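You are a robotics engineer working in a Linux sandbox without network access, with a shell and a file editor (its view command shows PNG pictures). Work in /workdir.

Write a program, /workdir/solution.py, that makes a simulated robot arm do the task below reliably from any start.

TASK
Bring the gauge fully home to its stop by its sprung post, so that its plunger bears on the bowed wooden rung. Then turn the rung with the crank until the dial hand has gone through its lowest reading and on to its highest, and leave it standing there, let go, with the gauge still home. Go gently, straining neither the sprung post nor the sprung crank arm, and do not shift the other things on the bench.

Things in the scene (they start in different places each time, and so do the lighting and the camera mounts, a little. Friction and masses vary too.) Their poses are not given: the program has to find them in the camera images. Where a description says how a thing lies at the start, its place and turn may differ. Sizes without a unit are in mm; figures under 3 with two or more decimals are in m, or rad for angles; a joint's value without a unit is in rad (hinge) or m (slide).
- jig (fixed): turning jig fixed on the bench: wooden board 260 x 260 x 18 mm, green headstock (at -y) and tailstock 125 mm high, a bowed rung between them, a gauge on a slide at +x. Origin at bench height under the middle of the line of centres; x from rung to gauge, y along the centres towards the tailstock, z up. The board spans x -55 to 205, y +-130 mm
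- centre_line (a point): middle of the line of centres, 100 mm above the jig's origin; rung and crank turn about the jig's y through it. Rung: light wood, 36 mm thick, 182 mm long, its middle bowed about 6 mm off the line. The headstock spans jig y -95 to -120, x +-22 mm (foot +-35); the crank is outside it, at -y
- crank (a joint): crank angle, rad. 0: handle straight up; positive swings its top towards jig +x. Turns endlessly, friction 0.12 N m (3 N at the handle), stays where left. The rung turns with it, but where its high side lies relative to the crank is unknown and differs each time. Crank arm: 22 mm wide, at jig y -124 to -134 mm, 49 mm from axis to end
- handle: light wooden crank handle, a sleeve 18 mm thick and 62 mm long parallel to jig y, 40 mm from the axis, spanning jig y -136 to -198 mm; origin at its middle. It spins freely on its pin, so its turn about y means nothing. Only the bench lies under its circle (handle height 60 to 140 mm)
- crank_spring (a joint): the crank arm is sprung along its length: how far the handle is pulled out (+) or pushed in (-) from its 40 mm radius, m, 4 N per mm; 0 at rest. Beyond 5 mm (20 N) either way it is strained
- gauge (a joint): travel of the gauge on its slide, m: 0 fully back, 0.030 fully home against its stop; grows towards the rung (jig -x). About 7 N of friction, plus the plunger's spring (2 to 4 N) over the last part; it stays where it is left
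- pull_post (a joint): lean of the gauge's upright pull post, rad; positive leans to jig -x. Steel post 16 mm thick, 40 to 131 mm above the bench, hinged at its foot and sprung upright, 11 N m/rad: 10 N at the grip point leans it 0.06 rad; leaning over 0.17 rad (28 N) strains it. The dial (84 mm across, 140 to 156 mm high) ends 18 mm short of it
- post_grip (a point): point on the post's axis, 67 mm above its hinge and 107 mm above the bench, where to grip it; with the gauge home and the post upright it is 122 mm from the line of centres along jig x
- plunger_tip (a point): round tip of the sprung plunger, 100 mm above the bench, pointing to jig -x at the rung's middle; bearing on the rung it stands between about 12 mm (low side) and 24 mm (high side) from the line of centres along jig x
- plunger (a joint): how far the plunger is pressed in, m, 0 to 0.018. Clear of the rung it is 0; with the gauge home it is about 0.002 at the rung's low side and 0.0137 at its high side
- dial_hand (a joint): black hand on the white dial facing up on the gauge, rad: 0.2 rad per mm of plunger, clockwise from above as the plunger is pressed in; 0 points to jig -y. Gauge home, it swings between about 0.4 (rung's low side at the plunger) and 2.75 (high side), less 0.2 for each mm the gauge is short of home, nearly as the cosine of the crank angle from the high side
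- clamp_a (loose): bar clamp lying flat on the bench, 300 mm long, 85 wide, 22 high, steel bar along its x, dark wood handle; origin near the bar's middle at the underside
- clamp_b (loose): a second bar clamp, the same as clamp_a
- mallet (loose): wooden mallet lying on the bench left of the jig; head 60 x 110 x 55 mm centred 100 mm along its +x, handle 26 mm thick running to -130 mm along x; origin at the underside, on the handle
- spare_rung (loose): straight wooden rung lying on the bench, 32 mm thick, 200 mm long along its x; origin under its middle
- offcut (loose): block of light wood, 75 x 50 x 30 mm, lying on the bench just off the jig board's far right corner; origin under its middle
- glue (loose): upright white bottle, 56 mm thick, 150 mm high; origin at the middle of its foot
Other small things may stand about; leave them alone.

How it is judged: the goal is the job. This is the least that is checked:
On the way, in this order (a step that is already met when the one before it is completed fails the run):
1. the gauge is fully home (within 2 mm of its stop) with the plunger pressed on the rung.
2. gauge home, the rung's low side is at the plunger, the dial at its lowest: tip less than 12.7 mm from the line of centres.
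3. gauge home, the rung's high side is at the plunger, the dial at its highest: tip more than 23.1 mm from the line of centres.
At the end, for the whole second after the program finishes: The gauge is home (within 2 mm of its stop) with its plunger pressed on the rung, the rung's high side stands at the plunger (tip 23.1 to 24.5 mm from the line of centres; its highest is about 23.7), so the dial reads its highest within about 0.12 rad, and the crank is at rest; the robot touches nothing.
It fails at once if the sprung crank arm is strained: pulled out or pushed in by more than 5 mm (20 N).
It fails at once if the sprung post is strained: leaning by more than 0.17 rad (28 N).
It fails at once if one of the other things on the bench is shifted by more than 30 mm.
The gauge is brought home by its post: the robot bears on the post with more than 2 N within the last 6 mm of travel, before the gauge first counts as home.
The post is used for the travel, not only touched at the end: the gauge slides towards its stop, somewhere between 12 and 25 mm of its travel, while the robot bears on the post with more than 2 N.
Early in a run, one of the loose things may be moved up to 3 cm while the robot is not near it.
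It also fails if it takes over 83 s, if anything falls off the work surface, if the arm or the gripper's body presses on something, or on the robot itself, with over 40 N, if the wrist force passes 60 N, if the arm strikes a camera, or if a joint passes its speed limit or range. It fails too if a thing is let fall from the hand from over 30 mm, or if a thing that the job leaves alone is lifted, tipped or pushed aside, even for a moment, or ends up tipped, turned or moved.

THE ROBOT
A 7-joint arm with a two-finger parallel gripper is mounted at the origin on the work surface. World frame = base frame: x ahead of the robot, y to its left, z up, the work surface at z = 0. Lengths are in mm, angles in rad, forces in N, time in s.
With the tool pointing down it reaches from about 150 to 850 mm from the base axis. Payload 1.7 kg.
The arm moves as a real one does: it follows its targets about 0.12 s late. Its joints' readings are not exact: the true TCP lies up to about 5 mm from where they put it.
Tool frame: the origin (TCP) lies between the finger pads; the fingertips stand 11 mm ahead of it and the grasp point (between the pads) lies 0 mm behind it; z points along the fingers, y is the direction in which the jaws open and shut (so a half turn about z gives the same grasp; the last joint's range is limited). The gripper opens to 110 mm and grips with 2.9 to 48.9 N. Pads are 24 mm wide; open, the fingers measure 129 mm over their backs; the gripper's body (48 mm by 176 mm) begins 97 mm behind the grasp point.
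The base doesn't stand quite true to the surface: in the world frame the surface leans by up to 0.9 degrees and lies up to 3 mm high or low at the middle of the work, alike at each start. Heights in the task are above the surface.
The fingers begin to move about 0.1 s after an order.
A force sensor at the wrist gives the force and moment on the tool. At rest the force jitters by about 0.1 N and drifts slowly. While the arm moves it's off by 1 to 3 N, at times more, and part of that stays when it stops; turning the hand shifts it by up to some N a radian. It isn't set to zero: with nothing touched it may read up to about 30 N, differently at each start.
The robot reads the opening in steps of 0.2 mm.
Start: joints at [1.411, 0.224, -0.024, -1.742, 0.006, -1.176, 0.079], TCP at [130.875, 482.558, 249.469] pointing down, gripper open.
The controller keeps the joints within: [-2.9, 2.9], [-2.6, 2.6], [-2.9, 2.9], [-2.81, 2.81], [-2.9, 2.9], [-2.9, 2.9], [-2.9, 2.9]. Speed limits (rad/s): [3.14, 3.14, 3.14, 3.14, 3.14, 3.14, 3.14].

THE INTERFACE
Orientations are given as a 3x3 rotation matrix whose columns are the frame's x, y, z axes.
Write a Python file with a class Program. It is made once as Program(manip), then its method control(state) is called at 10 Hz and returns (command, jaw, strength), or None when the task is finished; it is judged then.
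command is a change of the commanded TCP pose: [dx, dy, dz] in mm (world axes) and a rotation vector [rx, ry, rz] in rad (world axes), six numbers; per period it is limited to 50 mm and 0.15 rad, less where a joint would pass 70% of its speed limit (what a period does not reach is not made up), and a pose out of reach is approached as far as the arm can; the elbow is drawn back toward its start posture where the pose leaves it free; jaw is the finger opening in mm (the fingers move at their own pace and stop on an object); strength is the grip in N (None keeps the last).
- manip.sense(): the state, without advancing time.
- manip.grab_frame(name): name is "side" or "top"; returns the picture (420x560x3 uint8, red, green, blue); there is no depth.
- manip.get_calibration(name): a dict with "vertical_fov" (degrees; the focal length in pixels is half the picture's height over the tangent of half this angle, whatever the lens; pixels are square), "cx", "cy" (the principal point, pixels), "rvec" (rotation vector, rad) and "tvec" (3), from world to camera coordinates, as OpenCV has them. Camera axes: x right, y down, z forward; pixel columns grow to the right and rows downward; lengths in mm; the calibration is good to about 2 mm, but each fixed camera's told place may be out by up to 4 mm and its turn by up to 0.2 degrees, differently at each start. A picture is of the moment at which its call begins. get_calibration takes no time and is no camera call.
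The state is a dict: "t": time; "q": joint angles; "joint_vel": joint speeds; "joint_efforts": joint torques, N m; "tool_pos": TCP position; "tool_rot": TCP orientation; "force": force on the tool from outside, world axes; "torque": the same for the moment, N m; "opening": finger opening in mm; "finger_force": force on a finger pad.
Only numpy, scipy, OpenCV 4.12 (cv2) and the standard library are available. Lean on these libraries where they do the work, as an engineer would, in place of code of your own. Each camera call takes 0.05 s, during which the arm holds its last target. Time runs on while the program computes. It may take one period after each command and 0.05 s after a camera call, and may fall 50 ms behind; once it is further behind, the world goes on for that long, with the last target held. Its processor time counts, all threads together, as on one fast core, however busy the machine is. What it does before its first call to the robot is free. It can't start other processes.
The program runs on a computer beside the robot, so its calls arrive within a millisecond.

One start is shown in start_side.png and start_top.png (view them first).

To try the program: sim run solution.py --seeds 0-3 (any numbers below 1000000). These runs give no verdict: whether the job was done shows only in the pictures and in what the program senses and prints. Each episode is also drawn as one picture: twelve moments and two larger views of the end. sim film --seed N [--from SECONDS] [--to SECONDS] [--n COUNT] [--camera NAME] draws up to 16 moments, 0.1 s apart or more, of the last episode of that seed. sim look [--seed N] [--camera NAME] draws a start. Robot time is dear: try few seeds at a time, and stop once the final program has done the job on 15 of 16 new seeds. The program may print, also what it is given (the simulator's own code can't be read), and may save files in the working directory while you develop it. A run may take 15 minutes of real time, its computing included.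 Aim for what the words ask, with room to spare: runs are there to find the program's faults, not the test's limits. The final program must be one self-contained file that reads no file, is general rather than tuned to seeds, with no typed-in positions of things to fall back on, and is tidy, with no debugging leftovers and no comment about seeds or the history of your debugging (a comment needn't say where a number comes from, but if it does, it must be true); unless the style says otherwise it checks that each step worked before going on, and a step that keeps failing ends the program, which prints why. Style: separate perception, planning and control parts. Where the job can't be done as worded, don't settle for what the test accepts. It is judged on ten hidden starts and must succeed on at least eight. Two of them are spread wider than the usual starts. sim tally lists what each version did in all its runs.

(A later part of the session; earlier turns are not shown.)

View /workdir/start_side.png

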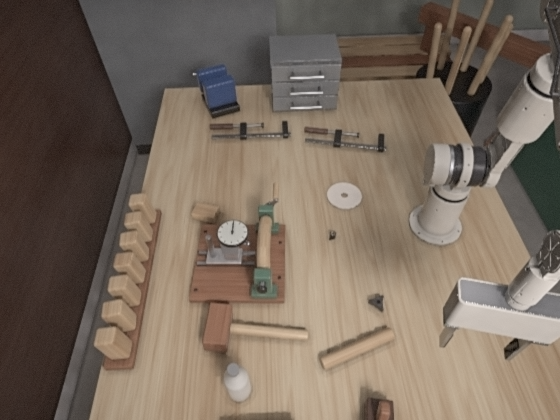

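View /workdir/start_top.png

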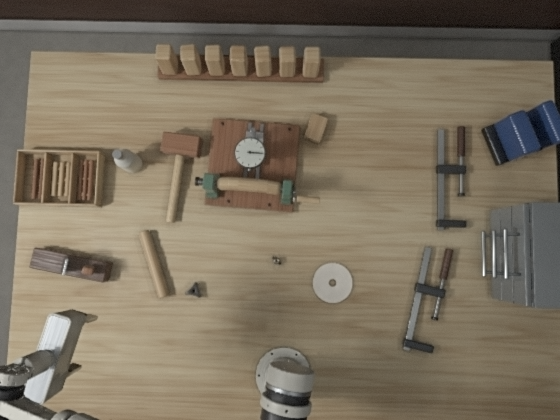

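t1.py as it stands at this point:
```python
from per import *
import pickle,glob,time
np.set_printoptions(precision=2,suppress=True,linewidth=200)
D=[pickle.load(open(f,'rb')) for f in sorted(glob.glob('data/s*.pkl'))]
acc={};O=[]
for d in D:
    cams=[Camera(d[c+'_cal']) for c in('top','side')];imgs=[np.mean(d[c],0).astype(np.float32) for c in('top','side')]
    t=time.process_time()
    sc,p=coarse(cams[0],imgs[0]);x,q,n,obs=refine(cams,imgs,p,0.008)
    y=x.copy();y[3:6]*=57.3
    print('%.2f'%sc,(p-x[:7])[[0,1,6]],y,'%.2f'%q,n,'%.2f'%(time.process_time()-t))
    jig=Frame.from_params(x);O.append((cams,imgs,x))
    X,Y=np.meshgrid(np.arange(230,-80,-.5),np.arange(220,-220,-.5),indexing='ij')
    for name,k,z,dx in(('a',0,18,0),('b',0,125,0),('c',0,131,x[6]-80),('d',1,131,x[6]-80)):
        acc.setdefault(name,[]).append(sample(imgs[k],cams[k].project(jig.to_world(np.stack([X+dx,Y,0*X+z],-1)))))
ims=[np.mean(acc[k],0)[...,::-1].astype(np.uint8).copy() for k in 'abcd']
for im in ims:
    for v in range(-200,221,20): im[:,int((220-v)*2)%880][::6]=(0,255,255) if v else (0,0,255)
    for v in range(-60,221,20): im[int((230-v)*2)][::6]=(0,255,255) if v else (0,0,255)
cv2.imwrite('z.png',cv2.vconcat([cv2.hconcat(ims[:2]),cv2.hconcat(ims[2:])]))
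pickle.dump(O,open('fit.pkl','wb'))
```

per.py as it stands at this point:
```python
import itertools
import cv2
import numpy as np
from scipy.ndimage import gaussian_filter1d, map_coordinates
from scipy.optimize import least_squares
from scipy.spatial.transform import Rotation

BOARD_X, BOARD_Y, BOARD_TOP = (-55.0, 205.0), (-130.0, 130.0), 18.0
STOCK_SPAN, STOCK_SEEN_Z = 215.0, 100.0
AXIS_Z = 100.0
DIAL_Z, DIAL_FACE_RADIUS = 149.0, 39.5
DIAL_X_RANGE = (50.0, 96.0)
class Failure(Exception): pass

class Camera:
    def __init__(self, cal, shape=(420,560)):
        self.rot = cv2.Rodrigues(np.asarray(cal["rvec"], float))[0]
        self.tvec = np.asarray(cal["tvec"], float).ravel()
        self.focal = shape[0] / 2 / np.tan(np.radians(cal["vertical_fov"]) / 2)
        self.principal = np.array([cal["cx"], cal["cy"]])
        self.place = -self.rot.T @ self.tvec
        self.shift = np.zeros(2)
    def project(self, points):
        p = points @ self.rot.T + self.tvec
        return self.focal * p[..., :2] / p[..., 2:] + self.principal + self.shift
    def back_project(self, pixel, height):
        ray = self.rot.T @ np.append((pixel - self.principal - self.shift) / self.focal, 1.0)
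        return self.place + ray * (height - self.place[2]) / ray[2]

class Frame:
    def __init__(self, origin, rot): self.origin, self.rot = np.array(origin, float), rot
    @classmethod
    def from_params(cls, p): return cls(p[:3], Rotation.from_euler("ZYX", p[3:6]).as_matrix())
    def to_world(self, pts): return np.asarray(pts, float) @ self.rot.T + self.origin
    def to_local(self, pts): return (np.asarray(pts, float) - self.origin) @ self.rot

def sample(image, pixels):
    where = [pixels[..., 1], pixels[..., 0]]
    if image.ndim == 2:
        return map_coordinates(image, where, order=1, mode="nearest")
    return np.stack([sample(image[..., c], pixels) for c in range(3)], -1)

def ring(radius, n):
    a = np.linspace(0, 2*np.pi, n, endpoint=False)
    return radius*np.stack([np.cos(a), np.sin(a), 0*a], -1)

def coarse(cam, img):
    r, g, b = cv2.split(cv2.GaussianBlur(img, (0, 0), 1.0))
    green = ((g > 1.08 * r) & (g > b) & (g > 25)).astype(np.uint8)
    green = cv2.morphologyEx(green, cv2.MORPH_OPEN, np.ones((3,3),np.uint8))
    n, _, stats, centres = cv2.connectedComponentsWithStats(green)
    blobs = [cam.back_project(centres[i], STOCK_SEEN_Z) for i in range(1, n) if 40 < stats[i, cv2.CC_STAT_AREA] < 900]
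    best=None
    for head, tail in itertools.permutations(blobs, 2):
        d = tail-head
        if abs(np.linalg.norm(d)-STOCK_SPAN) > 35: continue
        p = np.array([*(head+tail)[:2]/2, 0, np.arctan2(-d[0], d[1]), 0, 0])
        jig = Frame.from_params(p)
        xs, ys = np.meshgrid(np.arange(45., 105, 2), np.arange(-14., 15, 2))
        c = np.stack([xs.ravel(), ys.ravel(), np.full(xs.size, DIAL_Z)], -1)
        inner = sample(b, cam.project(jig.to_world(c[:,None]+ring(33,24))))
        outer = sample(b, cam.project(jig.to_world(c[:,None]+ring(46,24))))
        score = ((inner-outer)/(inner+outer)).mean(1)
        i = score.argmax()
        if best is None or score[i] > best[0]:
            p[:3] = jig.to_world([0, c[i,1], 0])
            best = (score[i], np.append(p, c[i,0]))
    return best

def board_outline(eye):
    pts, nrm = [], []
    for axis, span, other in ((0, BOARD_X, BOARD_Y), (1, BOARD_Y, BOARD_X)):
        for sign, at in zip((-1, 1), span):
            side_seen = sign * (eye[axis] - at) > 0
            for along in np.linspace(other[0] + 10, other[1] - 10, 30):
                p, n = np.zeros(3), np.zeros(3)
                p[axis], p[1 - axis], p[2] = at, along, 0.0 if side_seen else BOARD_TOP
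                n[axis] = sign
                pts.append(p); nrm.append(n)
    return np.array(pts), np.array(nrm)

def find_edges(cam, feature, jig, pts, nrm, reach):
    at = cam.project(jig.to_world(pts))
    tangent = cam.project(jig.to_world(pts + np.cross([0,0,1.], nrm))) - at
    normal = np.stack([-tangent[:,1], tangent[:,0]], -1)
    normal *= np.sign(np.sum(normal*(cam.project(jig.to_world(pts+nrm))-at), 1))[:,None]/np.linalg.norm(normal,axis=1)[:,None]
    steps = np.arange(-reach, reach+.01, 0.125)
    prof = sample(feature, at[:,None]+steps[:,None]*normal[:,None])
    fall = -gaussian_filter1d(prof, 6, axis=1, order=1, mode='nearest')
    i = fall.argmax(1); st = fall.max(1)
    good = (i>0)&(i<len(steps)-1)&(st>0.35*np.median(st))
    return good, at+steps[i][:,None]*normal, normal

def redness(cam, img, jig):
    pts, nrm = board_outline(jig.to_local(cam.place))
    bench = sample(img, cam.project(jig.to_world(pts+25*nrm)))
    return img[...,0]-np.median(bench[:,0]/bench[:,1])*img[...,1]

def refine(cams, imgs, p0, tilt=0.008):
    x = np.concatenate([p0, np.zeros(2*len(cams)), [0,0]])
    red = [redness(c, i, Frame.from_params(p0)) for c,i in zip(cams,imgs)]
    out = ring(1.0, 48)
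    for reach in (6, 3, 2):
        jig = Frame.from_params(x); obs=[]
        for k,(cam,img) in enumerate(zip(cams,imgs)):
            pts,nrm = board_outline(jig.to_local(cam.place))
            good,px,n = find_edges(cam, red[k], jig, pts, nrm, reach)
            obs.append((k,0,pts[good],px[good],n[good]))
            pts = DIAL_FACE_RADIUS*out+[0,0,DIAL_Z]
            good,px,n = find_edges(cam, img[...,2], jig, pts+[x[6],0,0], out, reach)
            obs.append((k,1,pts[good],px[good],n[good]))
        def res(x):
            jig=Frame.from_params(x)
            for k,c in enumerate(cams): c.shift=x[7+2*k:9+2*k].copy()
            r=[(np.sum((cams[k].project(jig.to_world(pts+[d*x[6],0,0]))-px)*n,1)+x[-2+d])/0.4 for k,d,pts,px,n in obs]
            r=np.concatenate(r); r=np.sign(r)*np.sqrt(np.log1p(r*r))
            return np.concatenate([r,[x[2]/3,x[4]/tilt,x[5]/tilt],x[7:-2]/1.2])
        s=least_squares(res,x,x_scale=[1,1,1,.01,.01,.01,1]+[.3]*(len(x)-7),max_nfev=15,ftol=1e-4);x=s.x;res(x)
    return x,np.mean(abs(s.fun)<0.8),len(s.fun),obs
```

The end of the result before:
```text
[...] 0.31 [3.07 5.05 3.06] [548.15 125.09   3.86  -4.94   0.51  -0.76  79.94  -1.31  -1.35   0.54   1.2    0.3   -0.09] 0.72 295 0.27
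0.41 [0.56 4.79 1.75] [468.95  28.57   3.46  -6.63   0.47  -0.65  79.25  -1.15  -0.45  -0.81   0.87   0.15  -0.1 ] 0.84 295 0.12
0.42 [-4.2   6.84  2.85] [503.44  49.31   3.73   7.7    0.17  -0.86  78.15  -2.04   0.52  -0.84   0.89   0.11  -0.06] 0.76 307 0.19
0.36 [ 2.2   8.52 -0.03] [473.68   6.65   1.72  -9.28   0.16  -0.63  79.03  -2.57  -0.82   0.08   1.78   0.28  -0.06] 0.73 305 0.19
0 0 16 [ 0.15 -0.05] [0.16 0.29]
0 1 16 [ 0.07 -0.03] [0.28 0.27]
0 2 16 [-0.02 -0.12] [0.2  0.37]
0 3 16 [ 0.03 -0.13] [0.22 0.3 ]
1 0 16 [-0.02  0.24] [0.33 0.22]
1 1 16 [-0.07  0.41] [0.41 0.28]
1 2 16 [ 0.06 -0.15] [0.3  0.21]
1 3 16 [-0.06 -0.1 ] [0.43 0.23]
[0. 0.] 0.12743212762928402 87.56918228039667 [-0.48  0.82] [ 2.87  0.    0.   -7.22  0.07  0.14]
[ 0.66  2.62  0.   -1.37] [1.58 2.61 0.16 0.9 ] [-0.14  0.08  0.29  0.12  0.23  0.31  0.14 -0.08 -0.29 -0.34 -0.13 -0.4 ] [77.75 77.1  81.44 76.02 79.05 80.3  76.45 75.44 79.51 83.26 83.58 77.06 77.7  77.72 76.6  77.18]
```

```bash
cd /workdir; python3 - <<'E'
s=open('per.py').read()
s=s[:s.index('def refine(')]+'''
SCREWS = np.array([[190, 100, 19], [190, -100, 19], [-40, 60, 19], [-40, -60, 19.0]])
def find_screws(cam, img, jig):
    level = np.log(img[..., 0] + 5)
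    spot = cv2.GaussianBlur(level, (0, 0), 2.0) - cv2.GaussianBlur(level, (0, 0), 0.8)
    window = np.mgrid[-2:2.01:0.1, -2:2.01:0.1].reshape(2, -1).T
    pts, px = [], []
    for screw in SCREWS:
        at = cam.project(jig.to_world(screw))
        corner = np.round(at).astype(int)-6
        patch = spot[corner[1]:corner[1]+13, corner[0]:corner[0]+13]
        v = map_coordinates(patch, (at-corner+window).T[::-1], order=3)
        i = v.argmax()
        if v[i] > 0.06 and np.linalg.norm(window[i]) < 1.6:
            pts.append(screw); px.append(at+window[i])
    return np.reshape(pts,(-1,3)), np.reshape(px,(-1,2))

def refine(cams, imgs, p0, tilt=0.008):
    x = np.concatenate([p0, np.zeros(2*len(cams)), [0,0]])
    red = [redness(c, i, Frame.from_params(p0)) for c,i in zip(cams,imgs)]
    out = ring(1.0, 48)
    for reach in (6, 3, 2):
        jig = Frame.from_params(x); obs=[]
        for k,(cam,img) in enumerate(zip(cams,imgs)):
            pts,nrm = board_outline(jig.to_local(cam.place))
            good,px,n = find_edges(cam, red[k], jig, pts, nrm, reach)
            obs.append((k,0,pts[good],px[good],n[good],.3 if reach==2 else 1.))
            pts = DIAL_FACE_RADIUS*out+[0,0,DIAL_Z]
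            good,px,n = find_edges(cam, img[...,2], jig, pts+[x[6],0,0], out, reach)
            obs.append((k,1,pts[good],px[good],n[good],.7))
            if reach==2:
                pts,px=find_screws(cam,img,jig)
                for n in np.eye(2): obs.append((k,2,pts,px,n,3.))
        def res(x):
            jig=Frame.from_params(x)
            for k,c in enumerate(cams): c.shift=x[7+2*k:9+2*k].copy()
            r=[(np.sum((cams[k].project(jig.to_world(pts+[(d==1)*x[6],0,0]))-px)*n,1)+(x[-2+d] if d<2 else 0))/0.4 for k,d,pts,px,n,w in obs]
            w=np.concatenate([np.full(len(o[2]),o[5]) for o in obs])
            r=np.concatenate(r); r=w*np.sign(r)*np.sqrt(np.log1p(r*r))
            return np.concatenate([r,[x[2]/2.5,x[4]/tilt,x[5]/tilt],x[7:-2]/1.0])
        s=least_squares(res,x,x_scale=[1,1,1,.01,.01,.01,1]+[.3]*(len(x)-7),max_nfev=15,ftol=1e-4);x=s.x;res(x)
    return x,np.mean(abs(s.fun)<0.8),len(s.fun),obs

CRANK_RADIUS, HANDLE_RADIUS = 40.0, 9.0
HANDLE_Y = (-198.0, -136.0)
def handle_scores(cam, img, jig, angles):
    colour = np.log(img+5) @ np.array([[1/3,1/3,1/3],[4,-4,0],[0,2,-2]],np.float32).T
    spoke = np.stack([np.sin(angles), 0*angles, np.cos(angles)], -1)
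    centre = CRANK_RADIUS*spoke+[0,0,AXIS_Z]
    view = jig.to_local(cam.place)-[0,-167,AXIS_Z]
    across = np.cross([0,1.,0], view); across/=np.linalg.norm(across)
    def mean(ys, offs):
        g = np.array([[0,y,0]+o*across for y in ys for o in offs])
        return sample(colour, cam.project(jig.to_world(centre[:,None]+g)))
    ys = np.linspace(-194,-142,14)
    out=[]
    def step(a,b):
        d=np.median(a-b,axis=1) 
        return np.linalg.norm(d,axis=1)
    for s in(-1,1):
        out.append(step(mean(ys,[s*6.]),mean(ys,[s*12.])))
    ext = HANDLE_RADIUS*abs(view[1])/np.hypot(view[0],view[2])
    offs=np.linspace(-4,4,5)
    out.append(step(mean([-194-ext*.8],offs),mean([-203-ext],offs)))
    # grey arm
    sat = (img[...,0]-img[...,2])/(img[...,0]+img[...,2]+5)
    bench = np.median(sample(sat, cam.project(jig.to_world(centre+[0,-180,0]))))
    arm = np.array([r*spoke+[0,y,AXIS_Z] for r in (32,38,44) for y in (-127,-131)]).transpose(1,0,2)
    out.append(1-sample(sat,cam.project(jig.to_world(arm))).mean(1)/bench)
    return np.array(out)
'''
open('per.py','w').write(s)
E
OMP_NUM_THREADS=1 python3 t1.py;OMP_NUM_THREADS=1 python3 t2.py | tail -2
cat > t3.py <<'E'
from per import *
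import pickle
O=pickle.load(open('fit.pkl','rb'))
A=np.radians(np.arange(-180,180,1.));rows=[]
for cams,imgs,x in O:
    jig=Frame.from_params(x);S=[handle_scores(c,i,jig,A) for c,i in zip(cams,imgs)]
    tot=sum(np.log(s[:3]+.03).sum(0) for s in S);th=A[tot.argmax()]
    far=abs((A-th+np.pi)%(2*np.pi)-np.pi)>.5
    print('%.2f margin %.2f'%(th,tot.max()-tot[far].max()),A[far][tot[far].argmax()].round(2),[A[np.log(s[:3]+.03).sum(0).argmax()].round(2) for s in S])
    pl=np.full((240,360,3),255,np.uint8)
    for k in range(2):
        for j,col in enumerate([(255,0,0),(255,150,0),(0,160,0),(0,0,255)]):
            cv2.polylines(pl,[np.stack([np.arange(360),80*k+78-S[k][j]*(150 if j<3 else 50)],-1).astype(np.int32)],0,col)
    cv2.polylines(pl,[np.stack([np.arange(360),165+(tot.max()-tot)*9],-1).astype(np.int32)],0,0)
    ims=[]
    for c,i in zip(cams,imgs):
        o=c.project(jig.to_world([0,-160,110])).round()-30
        im=cv2.resize(i[int(o[1]):int(o[1])+60,int(o[0]):int(o[0])+60]*1.3,None,fx=4,fy=4,interpolation=cv2.INTER_CUBIC).clip(0,255).astype(np.uint8)[...,::-1].copy()
        for y in(-129,-167,-198):
            p=(c.project(jig.to_world([40*np.sin(th),y,100+40*np.cos(th)]))-o+.5)*4;cv2.circle(im,tuple(p.astype(int)),2,(255,0,0),-1)
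        ims.append(im)
    rows.append(cv2.hconcat(ims+[pl]))
cv2.imwrite('z.png',cv2.hconcat([cv2.vconcat(rows[:8]),cv2.vconcat(rows[8:])]))
E
python3 t3.py
```

View /workdir/z.png

```text
0.42 [-0.63  2.95  5.83] [529.01  67.67   1.87 -10.     0.93  -0.55  77.17  -0.29  -1.38   0.82   0.28   0.11  -0.03] 0.97 320 0.31
0.36 [-3.5   2.61  5.86] [512.69   7.48   1.32   9.22   0.86  -0.2   77.14  -1.62   0.24  -0.61  -0.79  -0.04  -0.09] 0.97 321 0.31
0.42 [-4.24 -1.19  6.4 ] [496.13 -13.53   3.2   -8.33   0.35  -0.51  82.6    0.97  -0.26  -0.73   0.62   0.07  -0.05] 0.98 321 0.26
0.37 [-6.28  0.29  7.19] [538.94 -45.3    1.95  -8.78   0.87  -0.53  75.81   0.7    0.32  -0.88   0.57  -0.03  -0.15] 0.97 319 0.26
0.38 [-5.16  0.64  7.33] [536.67 -81.88   3.96   1.69   0.54  -0.5   79.67   0.9   -0.07   0.34  -0.13  -0.02  -0.09] 0.97 315 0.24
0.43 [-3.3   2.07  4.44] [476.11  37.74   0.77  -4.6    0.69  -0.46  80.56  -0.35  -0.05  -0.4   -0.08   0.06  -0.07] 0.98 323 0.26
0.36 [-4.99 -0.72  1.52] [495.77 -57.02   2.32  -2.46   0.25  -0.47  77.48   0.63   0.88   0.32   0.17   0.17  -0.11] 0.98 321 0.34
0.41 [ 3.29 -2.04  1.66] [ 439.78 -109.83    2.12    5.73    0.94   -0.13   75.34    0.38   -1.42   -0.14    0.98    0.12   -0.13] 0.96 315 0.28
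0.33 [-3.41  2.55  5.48] [505.86 166.28   2.83   5.89   0.8   -0.44  79.52  -0.56  -0.79   0.27  -0.39   0.19  -0.08] 0.97 320 0.33
0.41 [-5.91 -1.44  4.77] [499.79 -18.72   3.11  -5.45   0.44  -0.58  84.23   1.22   0.12  -0.72  -0.17   0.01  -0.11] 0.97 321 0.17
0.39 [-7.92  1.72  4.91] [496.42  64.42   2.27  -9.58   0.59  -0.47  84.09  -0.04   1.49  -1.13  -0.27   0.16  -0.03] 0.98 322 0.17
0.39 [-1.   -1.12  2.31] [ 462.87 -123.83    1.97   -7.16    0.86   -0.41   76.69    1.11   -0.42    0.05    0.43    0.23   -0.09] 0.98 316 0.16
0.31 [1.64 2.16 4.61] [549.59 127.98   1.19  -4.88   0.71  -0.68  78.39  -0.14  -1.34   0.66  -0.19   0.29  -0.1 ] 0.96 312 0.20
0.41 [-0.53  1.24  3.43] [470.04  32.12   2.62  -6.66   0.91  -0.48  77.57   0.01  -0.28  -0.66  -0.29   0.16  -0.1 ] 0.97 311 0.16
0.42 [-5.07  2.98  3.79] [504.3   53.16   2.39   7.46   0.55  -0.35  77.21  -1.02   0.76  -0.34  -0.15   0.07  -0.03] 0.97 323 0.19
0.36 [1.54 3.45 0.91] [474.35  11.72   0.71  -9.43   0.38  -0.54  78.09  -0.72  -0.77   0.19   0.4    0.23  -0.06] 0.98 321 0.19
[0. 0.] 0.1273095398853382 87.4208776706842 [-0.48  0.82] [ 2.87  0.    0.   -7.23  0.07  0.14]
[ 0.35  0.05 -0.01 -0.35] [0.84 0.62 0.05 0.53] [-0.13  0.08  0.29  0.12  0.23  0.31  0.13 -0.08 -0.29 -0.34 -0.14 -0.4 ] [77.73 77.07 81.43 76.   79.05 80.28 76.44 75.39 79.5  83.26 83.62 77.08 77.65 77.71 76.57 77.19]
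0.75 margin 1.63 2.25 [np.float64(2.23), np.float64(0.75)]
-0.45 margin 1.66 -2.65 [np.float64(-0.45), np.float64(-2.65)]
2.60 margin 1.15 0.26 [np.float64(0.26), np.float64(2.6)]
0.30 margin 0.93 2.67 [np.float64(0.28), np.float64(0.16)]
-0.99 margin 2.53 -2.32 [np.float64(-1.01), np.float64(-1.08)]
-1.12 margin 1.11 -2.36 [np.float64(-1.1), np.float64(-1.12)]
1.17 margin 1.25 1.76 [np.float64(1.78), np.float64(1.2)]
0.51 margin 1.83 2.83 [np.float64(0.47), np.float64(0.93)]
0.94 margin 1.56 2.23 [np.float64(1.99), np.float64(0.96)]
-0.51 margin 0.05 -2.81 [np.float64(-0.54), np.float64(-2.93)]
-0.89 margin 0.66 -2.44 [np.float64(-0.91), np.float64(-0.86)]
-0.07 margin 1.37 -2.9 [np.float64(-0.1), np.float64(-2.84)]
-0.99 margin 1.39 -2.3 [np.float64(-2.34), np.float64(-1.03)]
-0.38 margin 1.87 -2.91 [np.float64(-0.38), np.float64(-2.97)]
3.05 margin 1.07 0.33 [np.float64(0.28), np.float64(3.04)]
2.78 margin 1.83 0.16 [np.float64(0.16), np.float64(2.76)]
```

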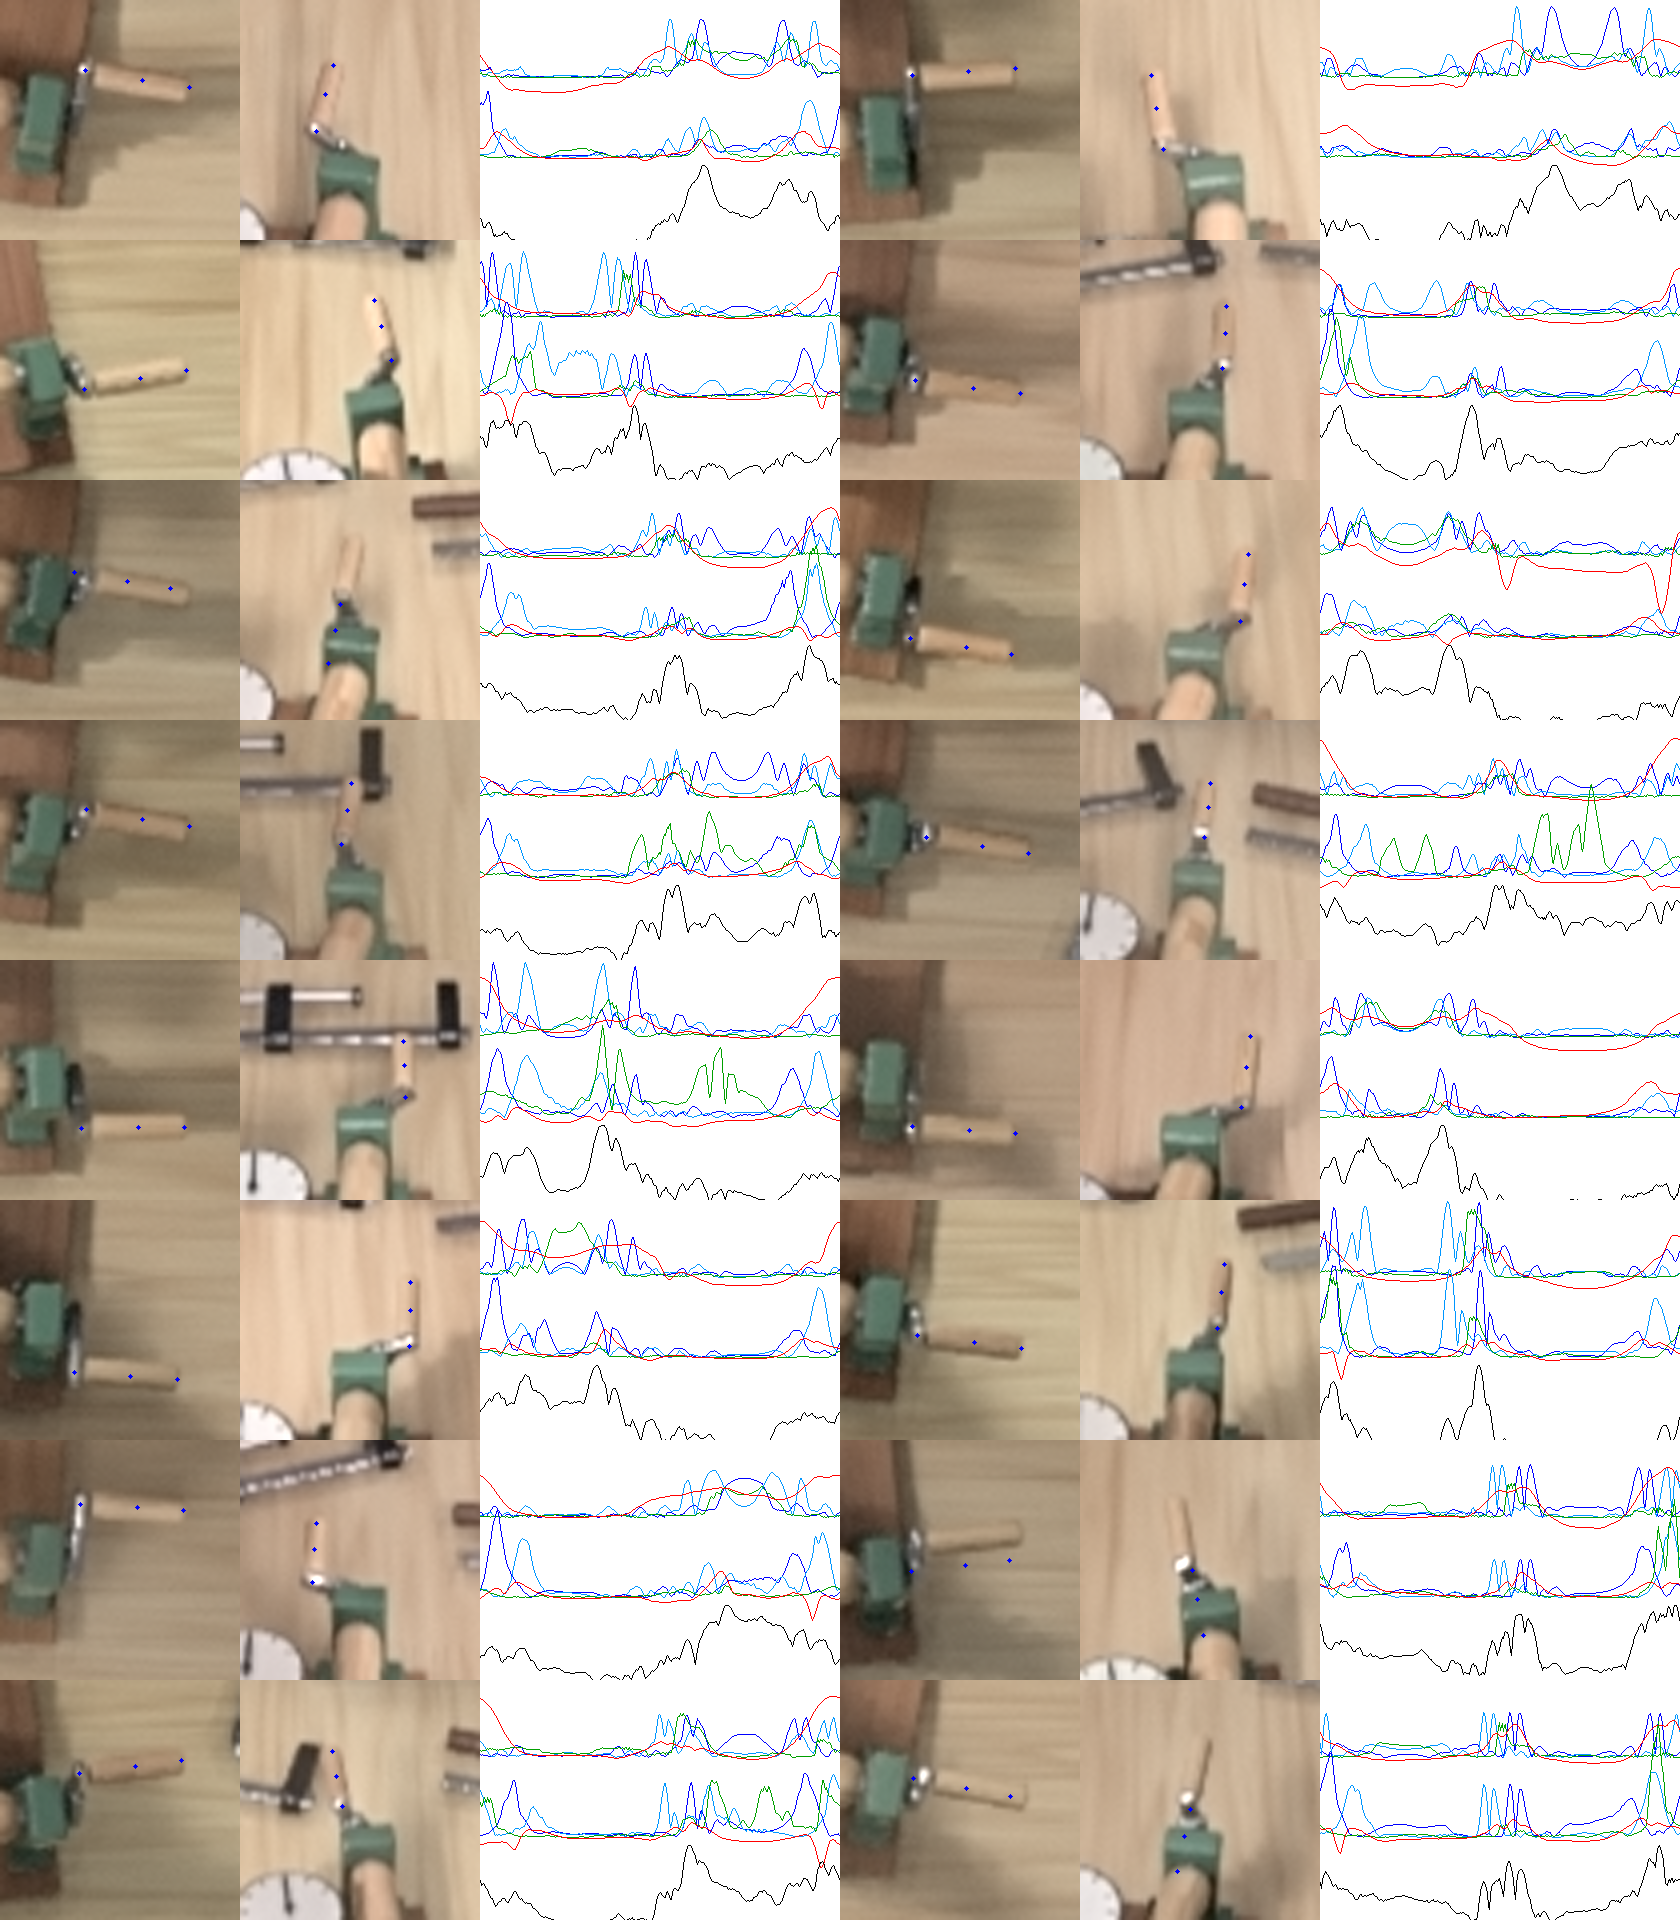

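```bash
cd /workdir; python3 - <<'E'
s=open('per.py').read()
s=s[:s.index('def handle_scores(')]+'''
JIG_BOXES = (((-22, 22), (-120, 120), (18, 125)), ((-35, 35), (-120, -90), (18, 30)))
def handle_scores(cam, img, jig, angles):
    clear = np.ones(img.shape[:2], np.float32)
    for box in JIG_BOXES:
        corners = cam.project(jig.to_world(list(itertools.product(*box))))
        cv2.fillConvexPoly(clear, cv2.convexHull(np.round(corners).astype(np.int32)), 0.0)
    colour = np.log(img+5) @ np.array([[1/3,1/3,1/3],[4,-4,0],[0,2,-2]],np.float32).T
    spoke = np.stack([np.sin(angles), 0*angles, np.cos(angles)], -1)
    centre = CRANK_RADIUS*spoke+[0,0,AXIS_Z]
    view = jig.to_local(cam.place)-[0,-167,AXIS_Z]
    across = np.cross([0,1.,0], view); across/=np.linalg.norm(across)
    along = np.array([0,1.,0])
    def edge(line, crossing):
        px = cam.project(jig.to_world(centre[:,None,None]+line[:,None]+crossing))
        seen = sample(clear, px).min(2) > 0.99
        steps = np.diff(sample(colour, px), axis=2)*seen[...,None,None]
        steps /= np.maximum(1, np.linalg.norm(steps,axis=3,keepdims=True)/0.2)
        strength = np.linalg.norm(steps.sum(1),axis=2).sum(1)/np.maximum(seen.sum(1),1)
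        return seen.mean(1)*np.clip(np.log((strength+.02)/0.08),-1,1)
    out=[edge(np.outer(np.linspace(-194,-142,14),along)+s*9*across, np.outer([-4,0,4],across)) for s in(-1,1)]
    ext = HANDLE_RADIUS*abs(view[1])/np.hypot(view[0],view[2])
    out.append(.5*edge(np.outer(np.linspace(-4,4,5),across)+(-198-.9*ext)*along, np.outer([-5,0,5],along)))
    sat = (img[...,0]-img[...,2])/(img[...,0]+img[...,2]+5)
    bench = np.median(sample(sat, cam.project(jig.to_world(centre+[0,-180,0]))))
    arm = np.array([r*spoke+[0,y,AXIS_Z] for r in (28,34,40,45) for y in (-127,-131)]).transpose(1,0,2)
    px=cam.project(jig.to_world(arm))
    grey = 1-sample(sat,px)/bench
    out.append(2*(np.clip((grey-.15)/.15,-1,1)*(sample(clear,px)>.99)).mean(1))
    return np.array(out)
'''
open('per.py','w').write(s)
s=open('t3.py').read()
s=s.replace("tot=sum(np.log(s[:3]+.03).sum(0) for s in S)","tot=gaussian_filter1d(sum(s.sum(0) for s in S),3,mode='wrap')").replace("np.log(s[:3]+.03).sum(0)","s.sum(0)").replace("80*k+78-S[k][j]*(150 if j<3 else 50)","80*k+40-S[k][j]*19").replace("'%.2f margin %.2f'%(th,","'%.2f best %.1f margin %.2f'%(th,tot.max(),").replace("max()-tot)*9","max()-tot)*5")
open('t3.py','w').write(s)
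E
python3 t3.py
```

View /workdir/z.png

```text
0.70 best 7.5 margin 2.88 2.23 [np.float64(2.15), np.float64(0.73)]
-0.33 best 4.8 margin 1.87 -2.83 [np.float64(-0.37), np.float64(-0.31)]
0.21 best 7.1 margin 3.53 2.67 [np.float64(0.16), np.float64(0.19)]
0.23 best 8.1 margin 4.16 2.58 [np.float64(0.17), np.float64(0.26)]
-0.89 best 6.1 margin 2.66 -2.55 [np.float64(-0.91), np.float64(-0.87)]
-0.98 best 6.8 margin 2.95 -2.37 [np.float64(-1.06), np.float64(-0.93)]
1.06 best 7.3 margin 3.62 1.57 [np.float64(0.99), np.float64(1.08)]
0.52 best 6.4 margin 4.51 2.79 [np.float64(0.49), np.float64(0.58)]
0.84 best 6.8 margin 3.22 2.58 [np.float64(2.09), np.float64(0.84)]
-0.49 best 7.9 margin 4.32 -2.79 [np.float64(-0.47), np.float64(-0.51)]
-2.60 best 4.7 margin 1.08 -0.72 [np.float64(-2.51), np.float64(-2.62)]
0.02 best 7.2 margin 5.58 3.0 [np.float64(-0.02), np.float64(-0.02)]
-0.94 best 6.7 margin 3.12 -2.36 [np.float64(-2.36), np.float64(-0.94)]
-0.33 best 8.3 margin 4.34 -2.88 [np.float64(-0.33), np.float64(-0.33)]
0.35 best 6.8 margin 3.62 2.64 [np.float64(0.31), np.float64(0.31)]
0.17 best 5.4 margin 2.12 2.78 [np.float64(0.16), np.float64(0.16)]
```

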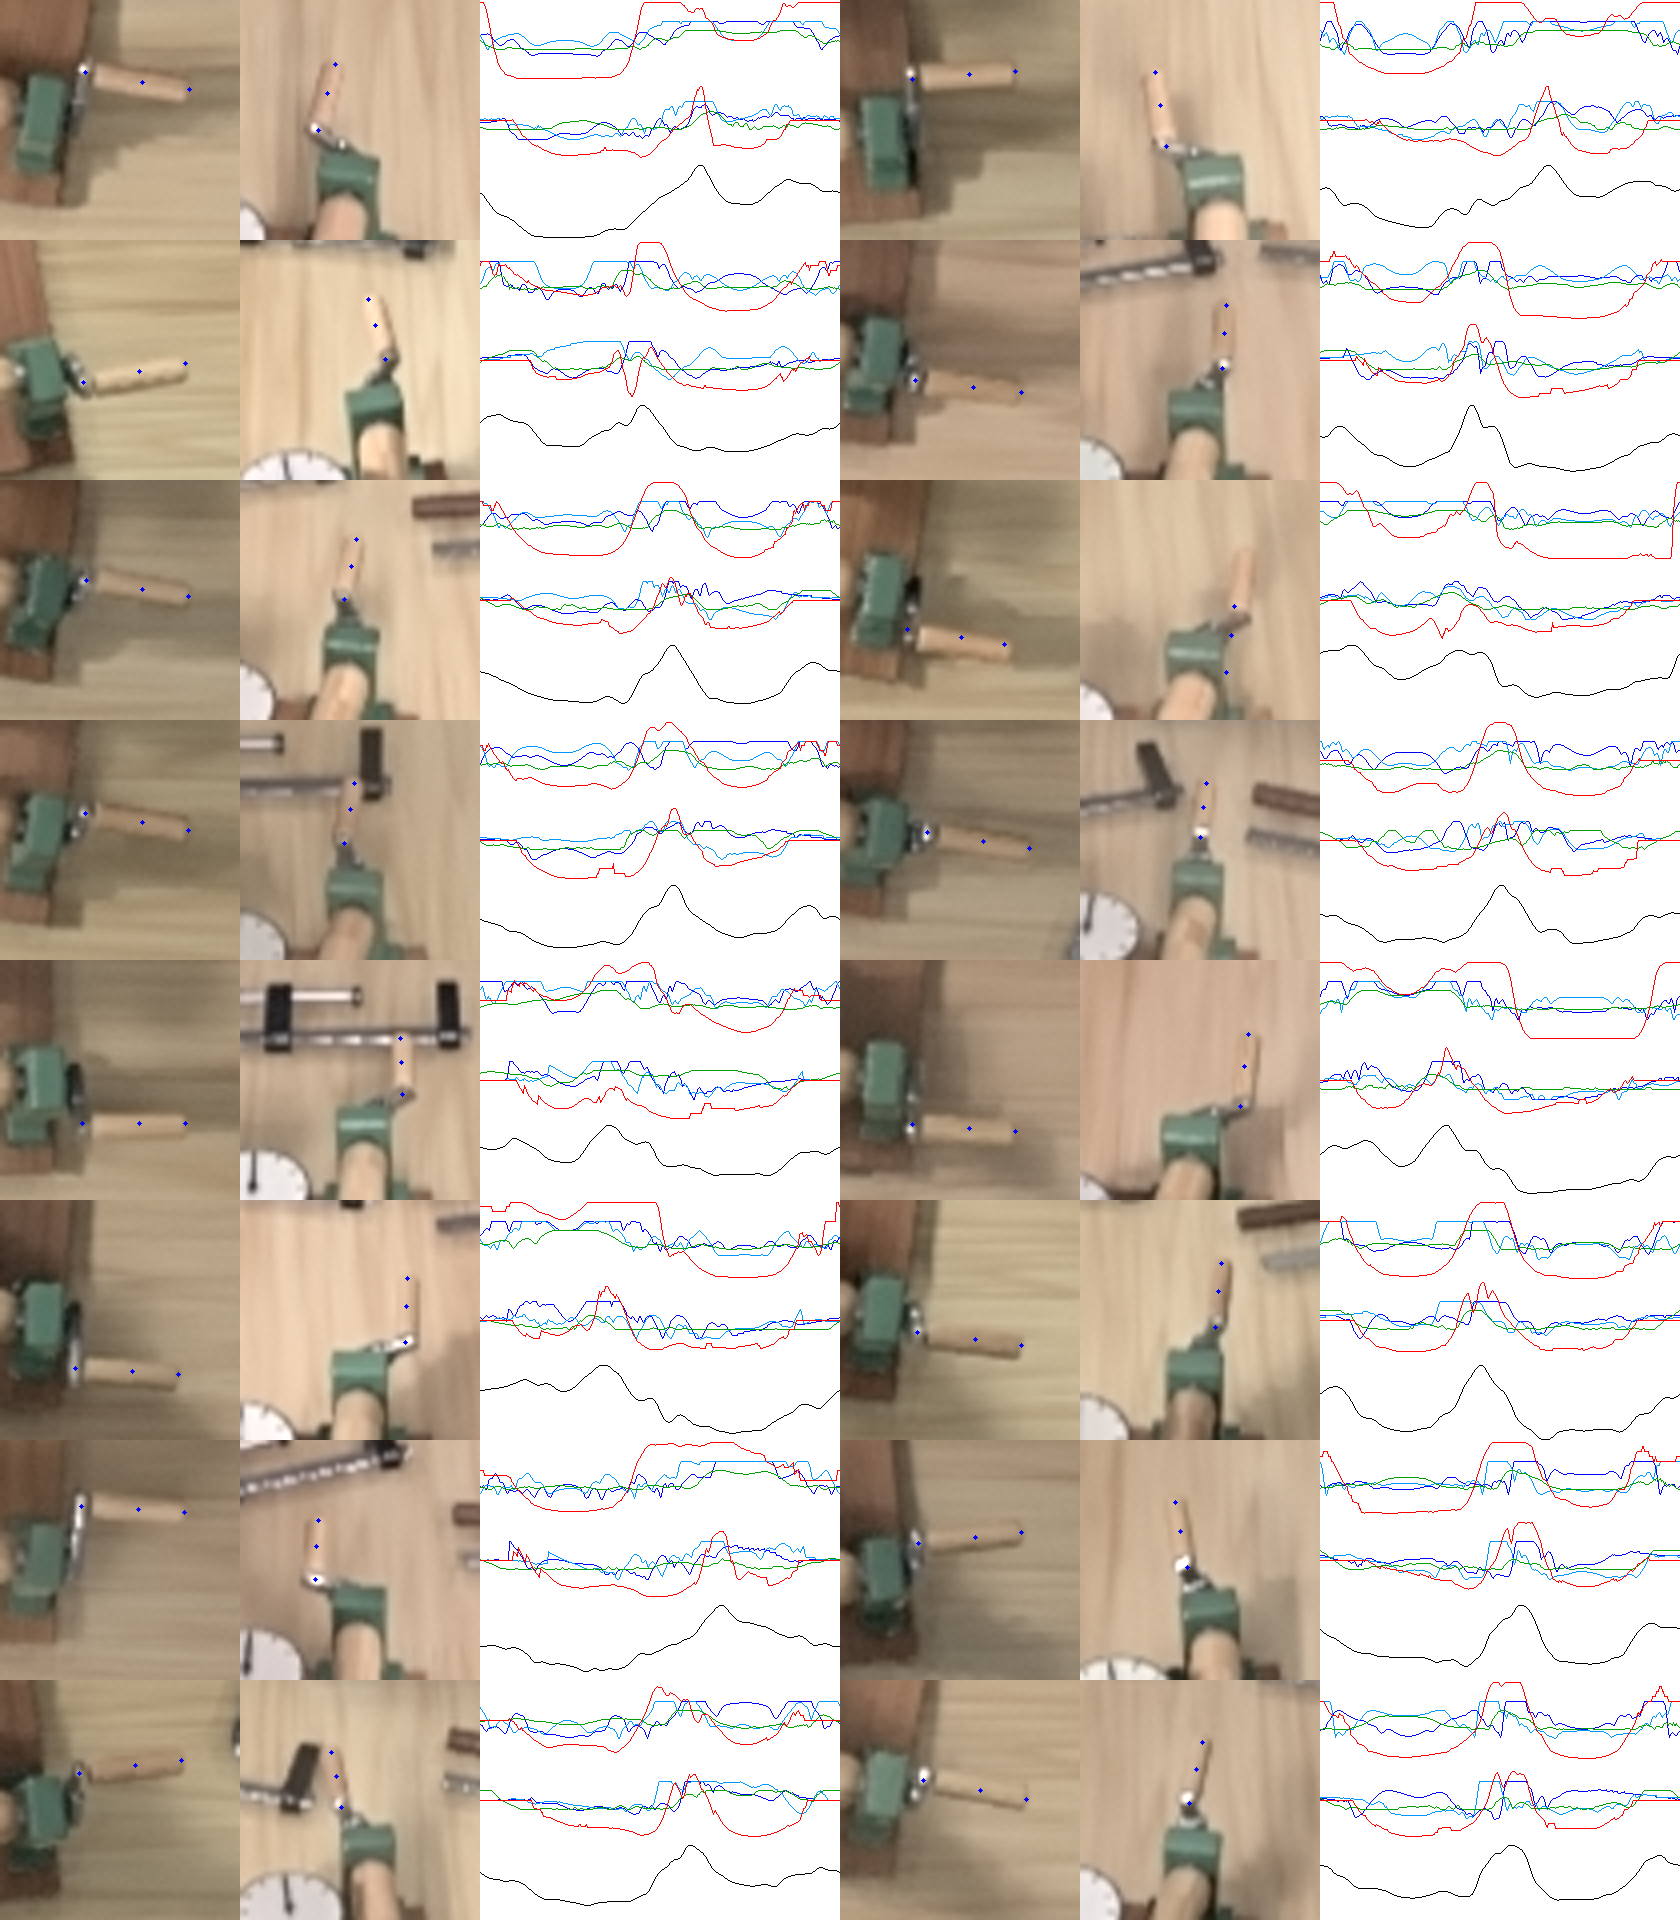

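```bash
cd /workdir; python3 - <<'E'
s=open('per.py').read()
s=s[:s.index("    sat = (img")]+'''    bench = np.median(sample(colour, cam.project(jig.to_world(centre+[0,-180,0]))),0)
    arm = np.array([r*spoke+[0,y,AXIS_Z] for r in (34,40,45) for y in (-127,-131)]).transpose(1,0,2)
    px=cam.project(jig.to_world(arm))
    beyond = sample(colour, cam.project(jig.to_world(60*spoke+[0,-134,AXIS_Z])))
    c=sample(colour,px)
    diff=np.minimum(np.linalg.norm(c-bench,axis=2),np.linalg.norm(c-beyond[:,None],axis=2))
    out.append(1.5*(np.clip(np.log((diff+.02)/.17),-1,1)*(sample(clear,px)>.99)).mean(1))
    return np.array(out)
'''
s=s.replace("np.clip(np.log((strength+.02)/0.08),-1,1)","np.log((strength+.02)/0.08)").replace("np.outer([-4,0,4],across)","np.outer([-3,0,3],across)")
open('per.py','w').write(s)
E
sed -i 's/S),3,mode/S),2,mode/' t3.py; python3 t3.py
```

View /workdir/z.png

```text
0.70 best 6.7 margin 2.25 2.16 [np.float64(0.68), np.float64(0.77)]
-0.44 best 6.3 margin 3.59 -2.95 [np.float64(-0.42), np.float64(-0.44)]
0.26 best 6.3 margin 2.87 2.64 [np.float64(0.24), np.float64(0.3)]
0.26 best 7.1 margin 3.37 2.55 [np.float64(0.26), np.float64(0.24)]
-0.98 best 7.4 margin 4.14 -0.47 [np.float64(-1.03), np.float64(-0.98)]
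-1.08 best 6.3 margin 1.98 -2.34 [np.float64(-1.01), np.float64(-1.08)]
1.06 best 5.9 margin 2.59 1.66 [np.float64(1.03), np.float64(1.06)]
0.54 best 6.6 margin 4.89 2.81 [np.float64(0.56), np.float64(0.54)]
0.91 best 5.9 margin 1.54 2.23 [np.float64(2.02), np.float64(0.98)]
-0.51 best 6.6 margin 3.57 -2.83 [np.float64(-0.52), np.float64(-0.47)]
-0.86 best 6.8 margin 1.95 -2.5 [np.float64(-2.53), np.float64(-0.89)]
-0.02 best 6.1 margin 4.75 3.09 [np.float64(-0.02), np.float64(-0.02)]
-1.01 best 6.8 margin 2.68 -2.36 [np.float64(-2.36), np.float64(-1.05)]
-0.37 best 8.3 margin 4.51 -2.91 [np.float64(-0.37), np.float64(-0.35)]
0.40 best 5.6 margin 2.71 2.64 [np.float64(0.42), np.float64(0.42)]
0.19 best 4.9 margin 2.15 2.78 [np.float64(0.17), np.float64(0.17)]
```

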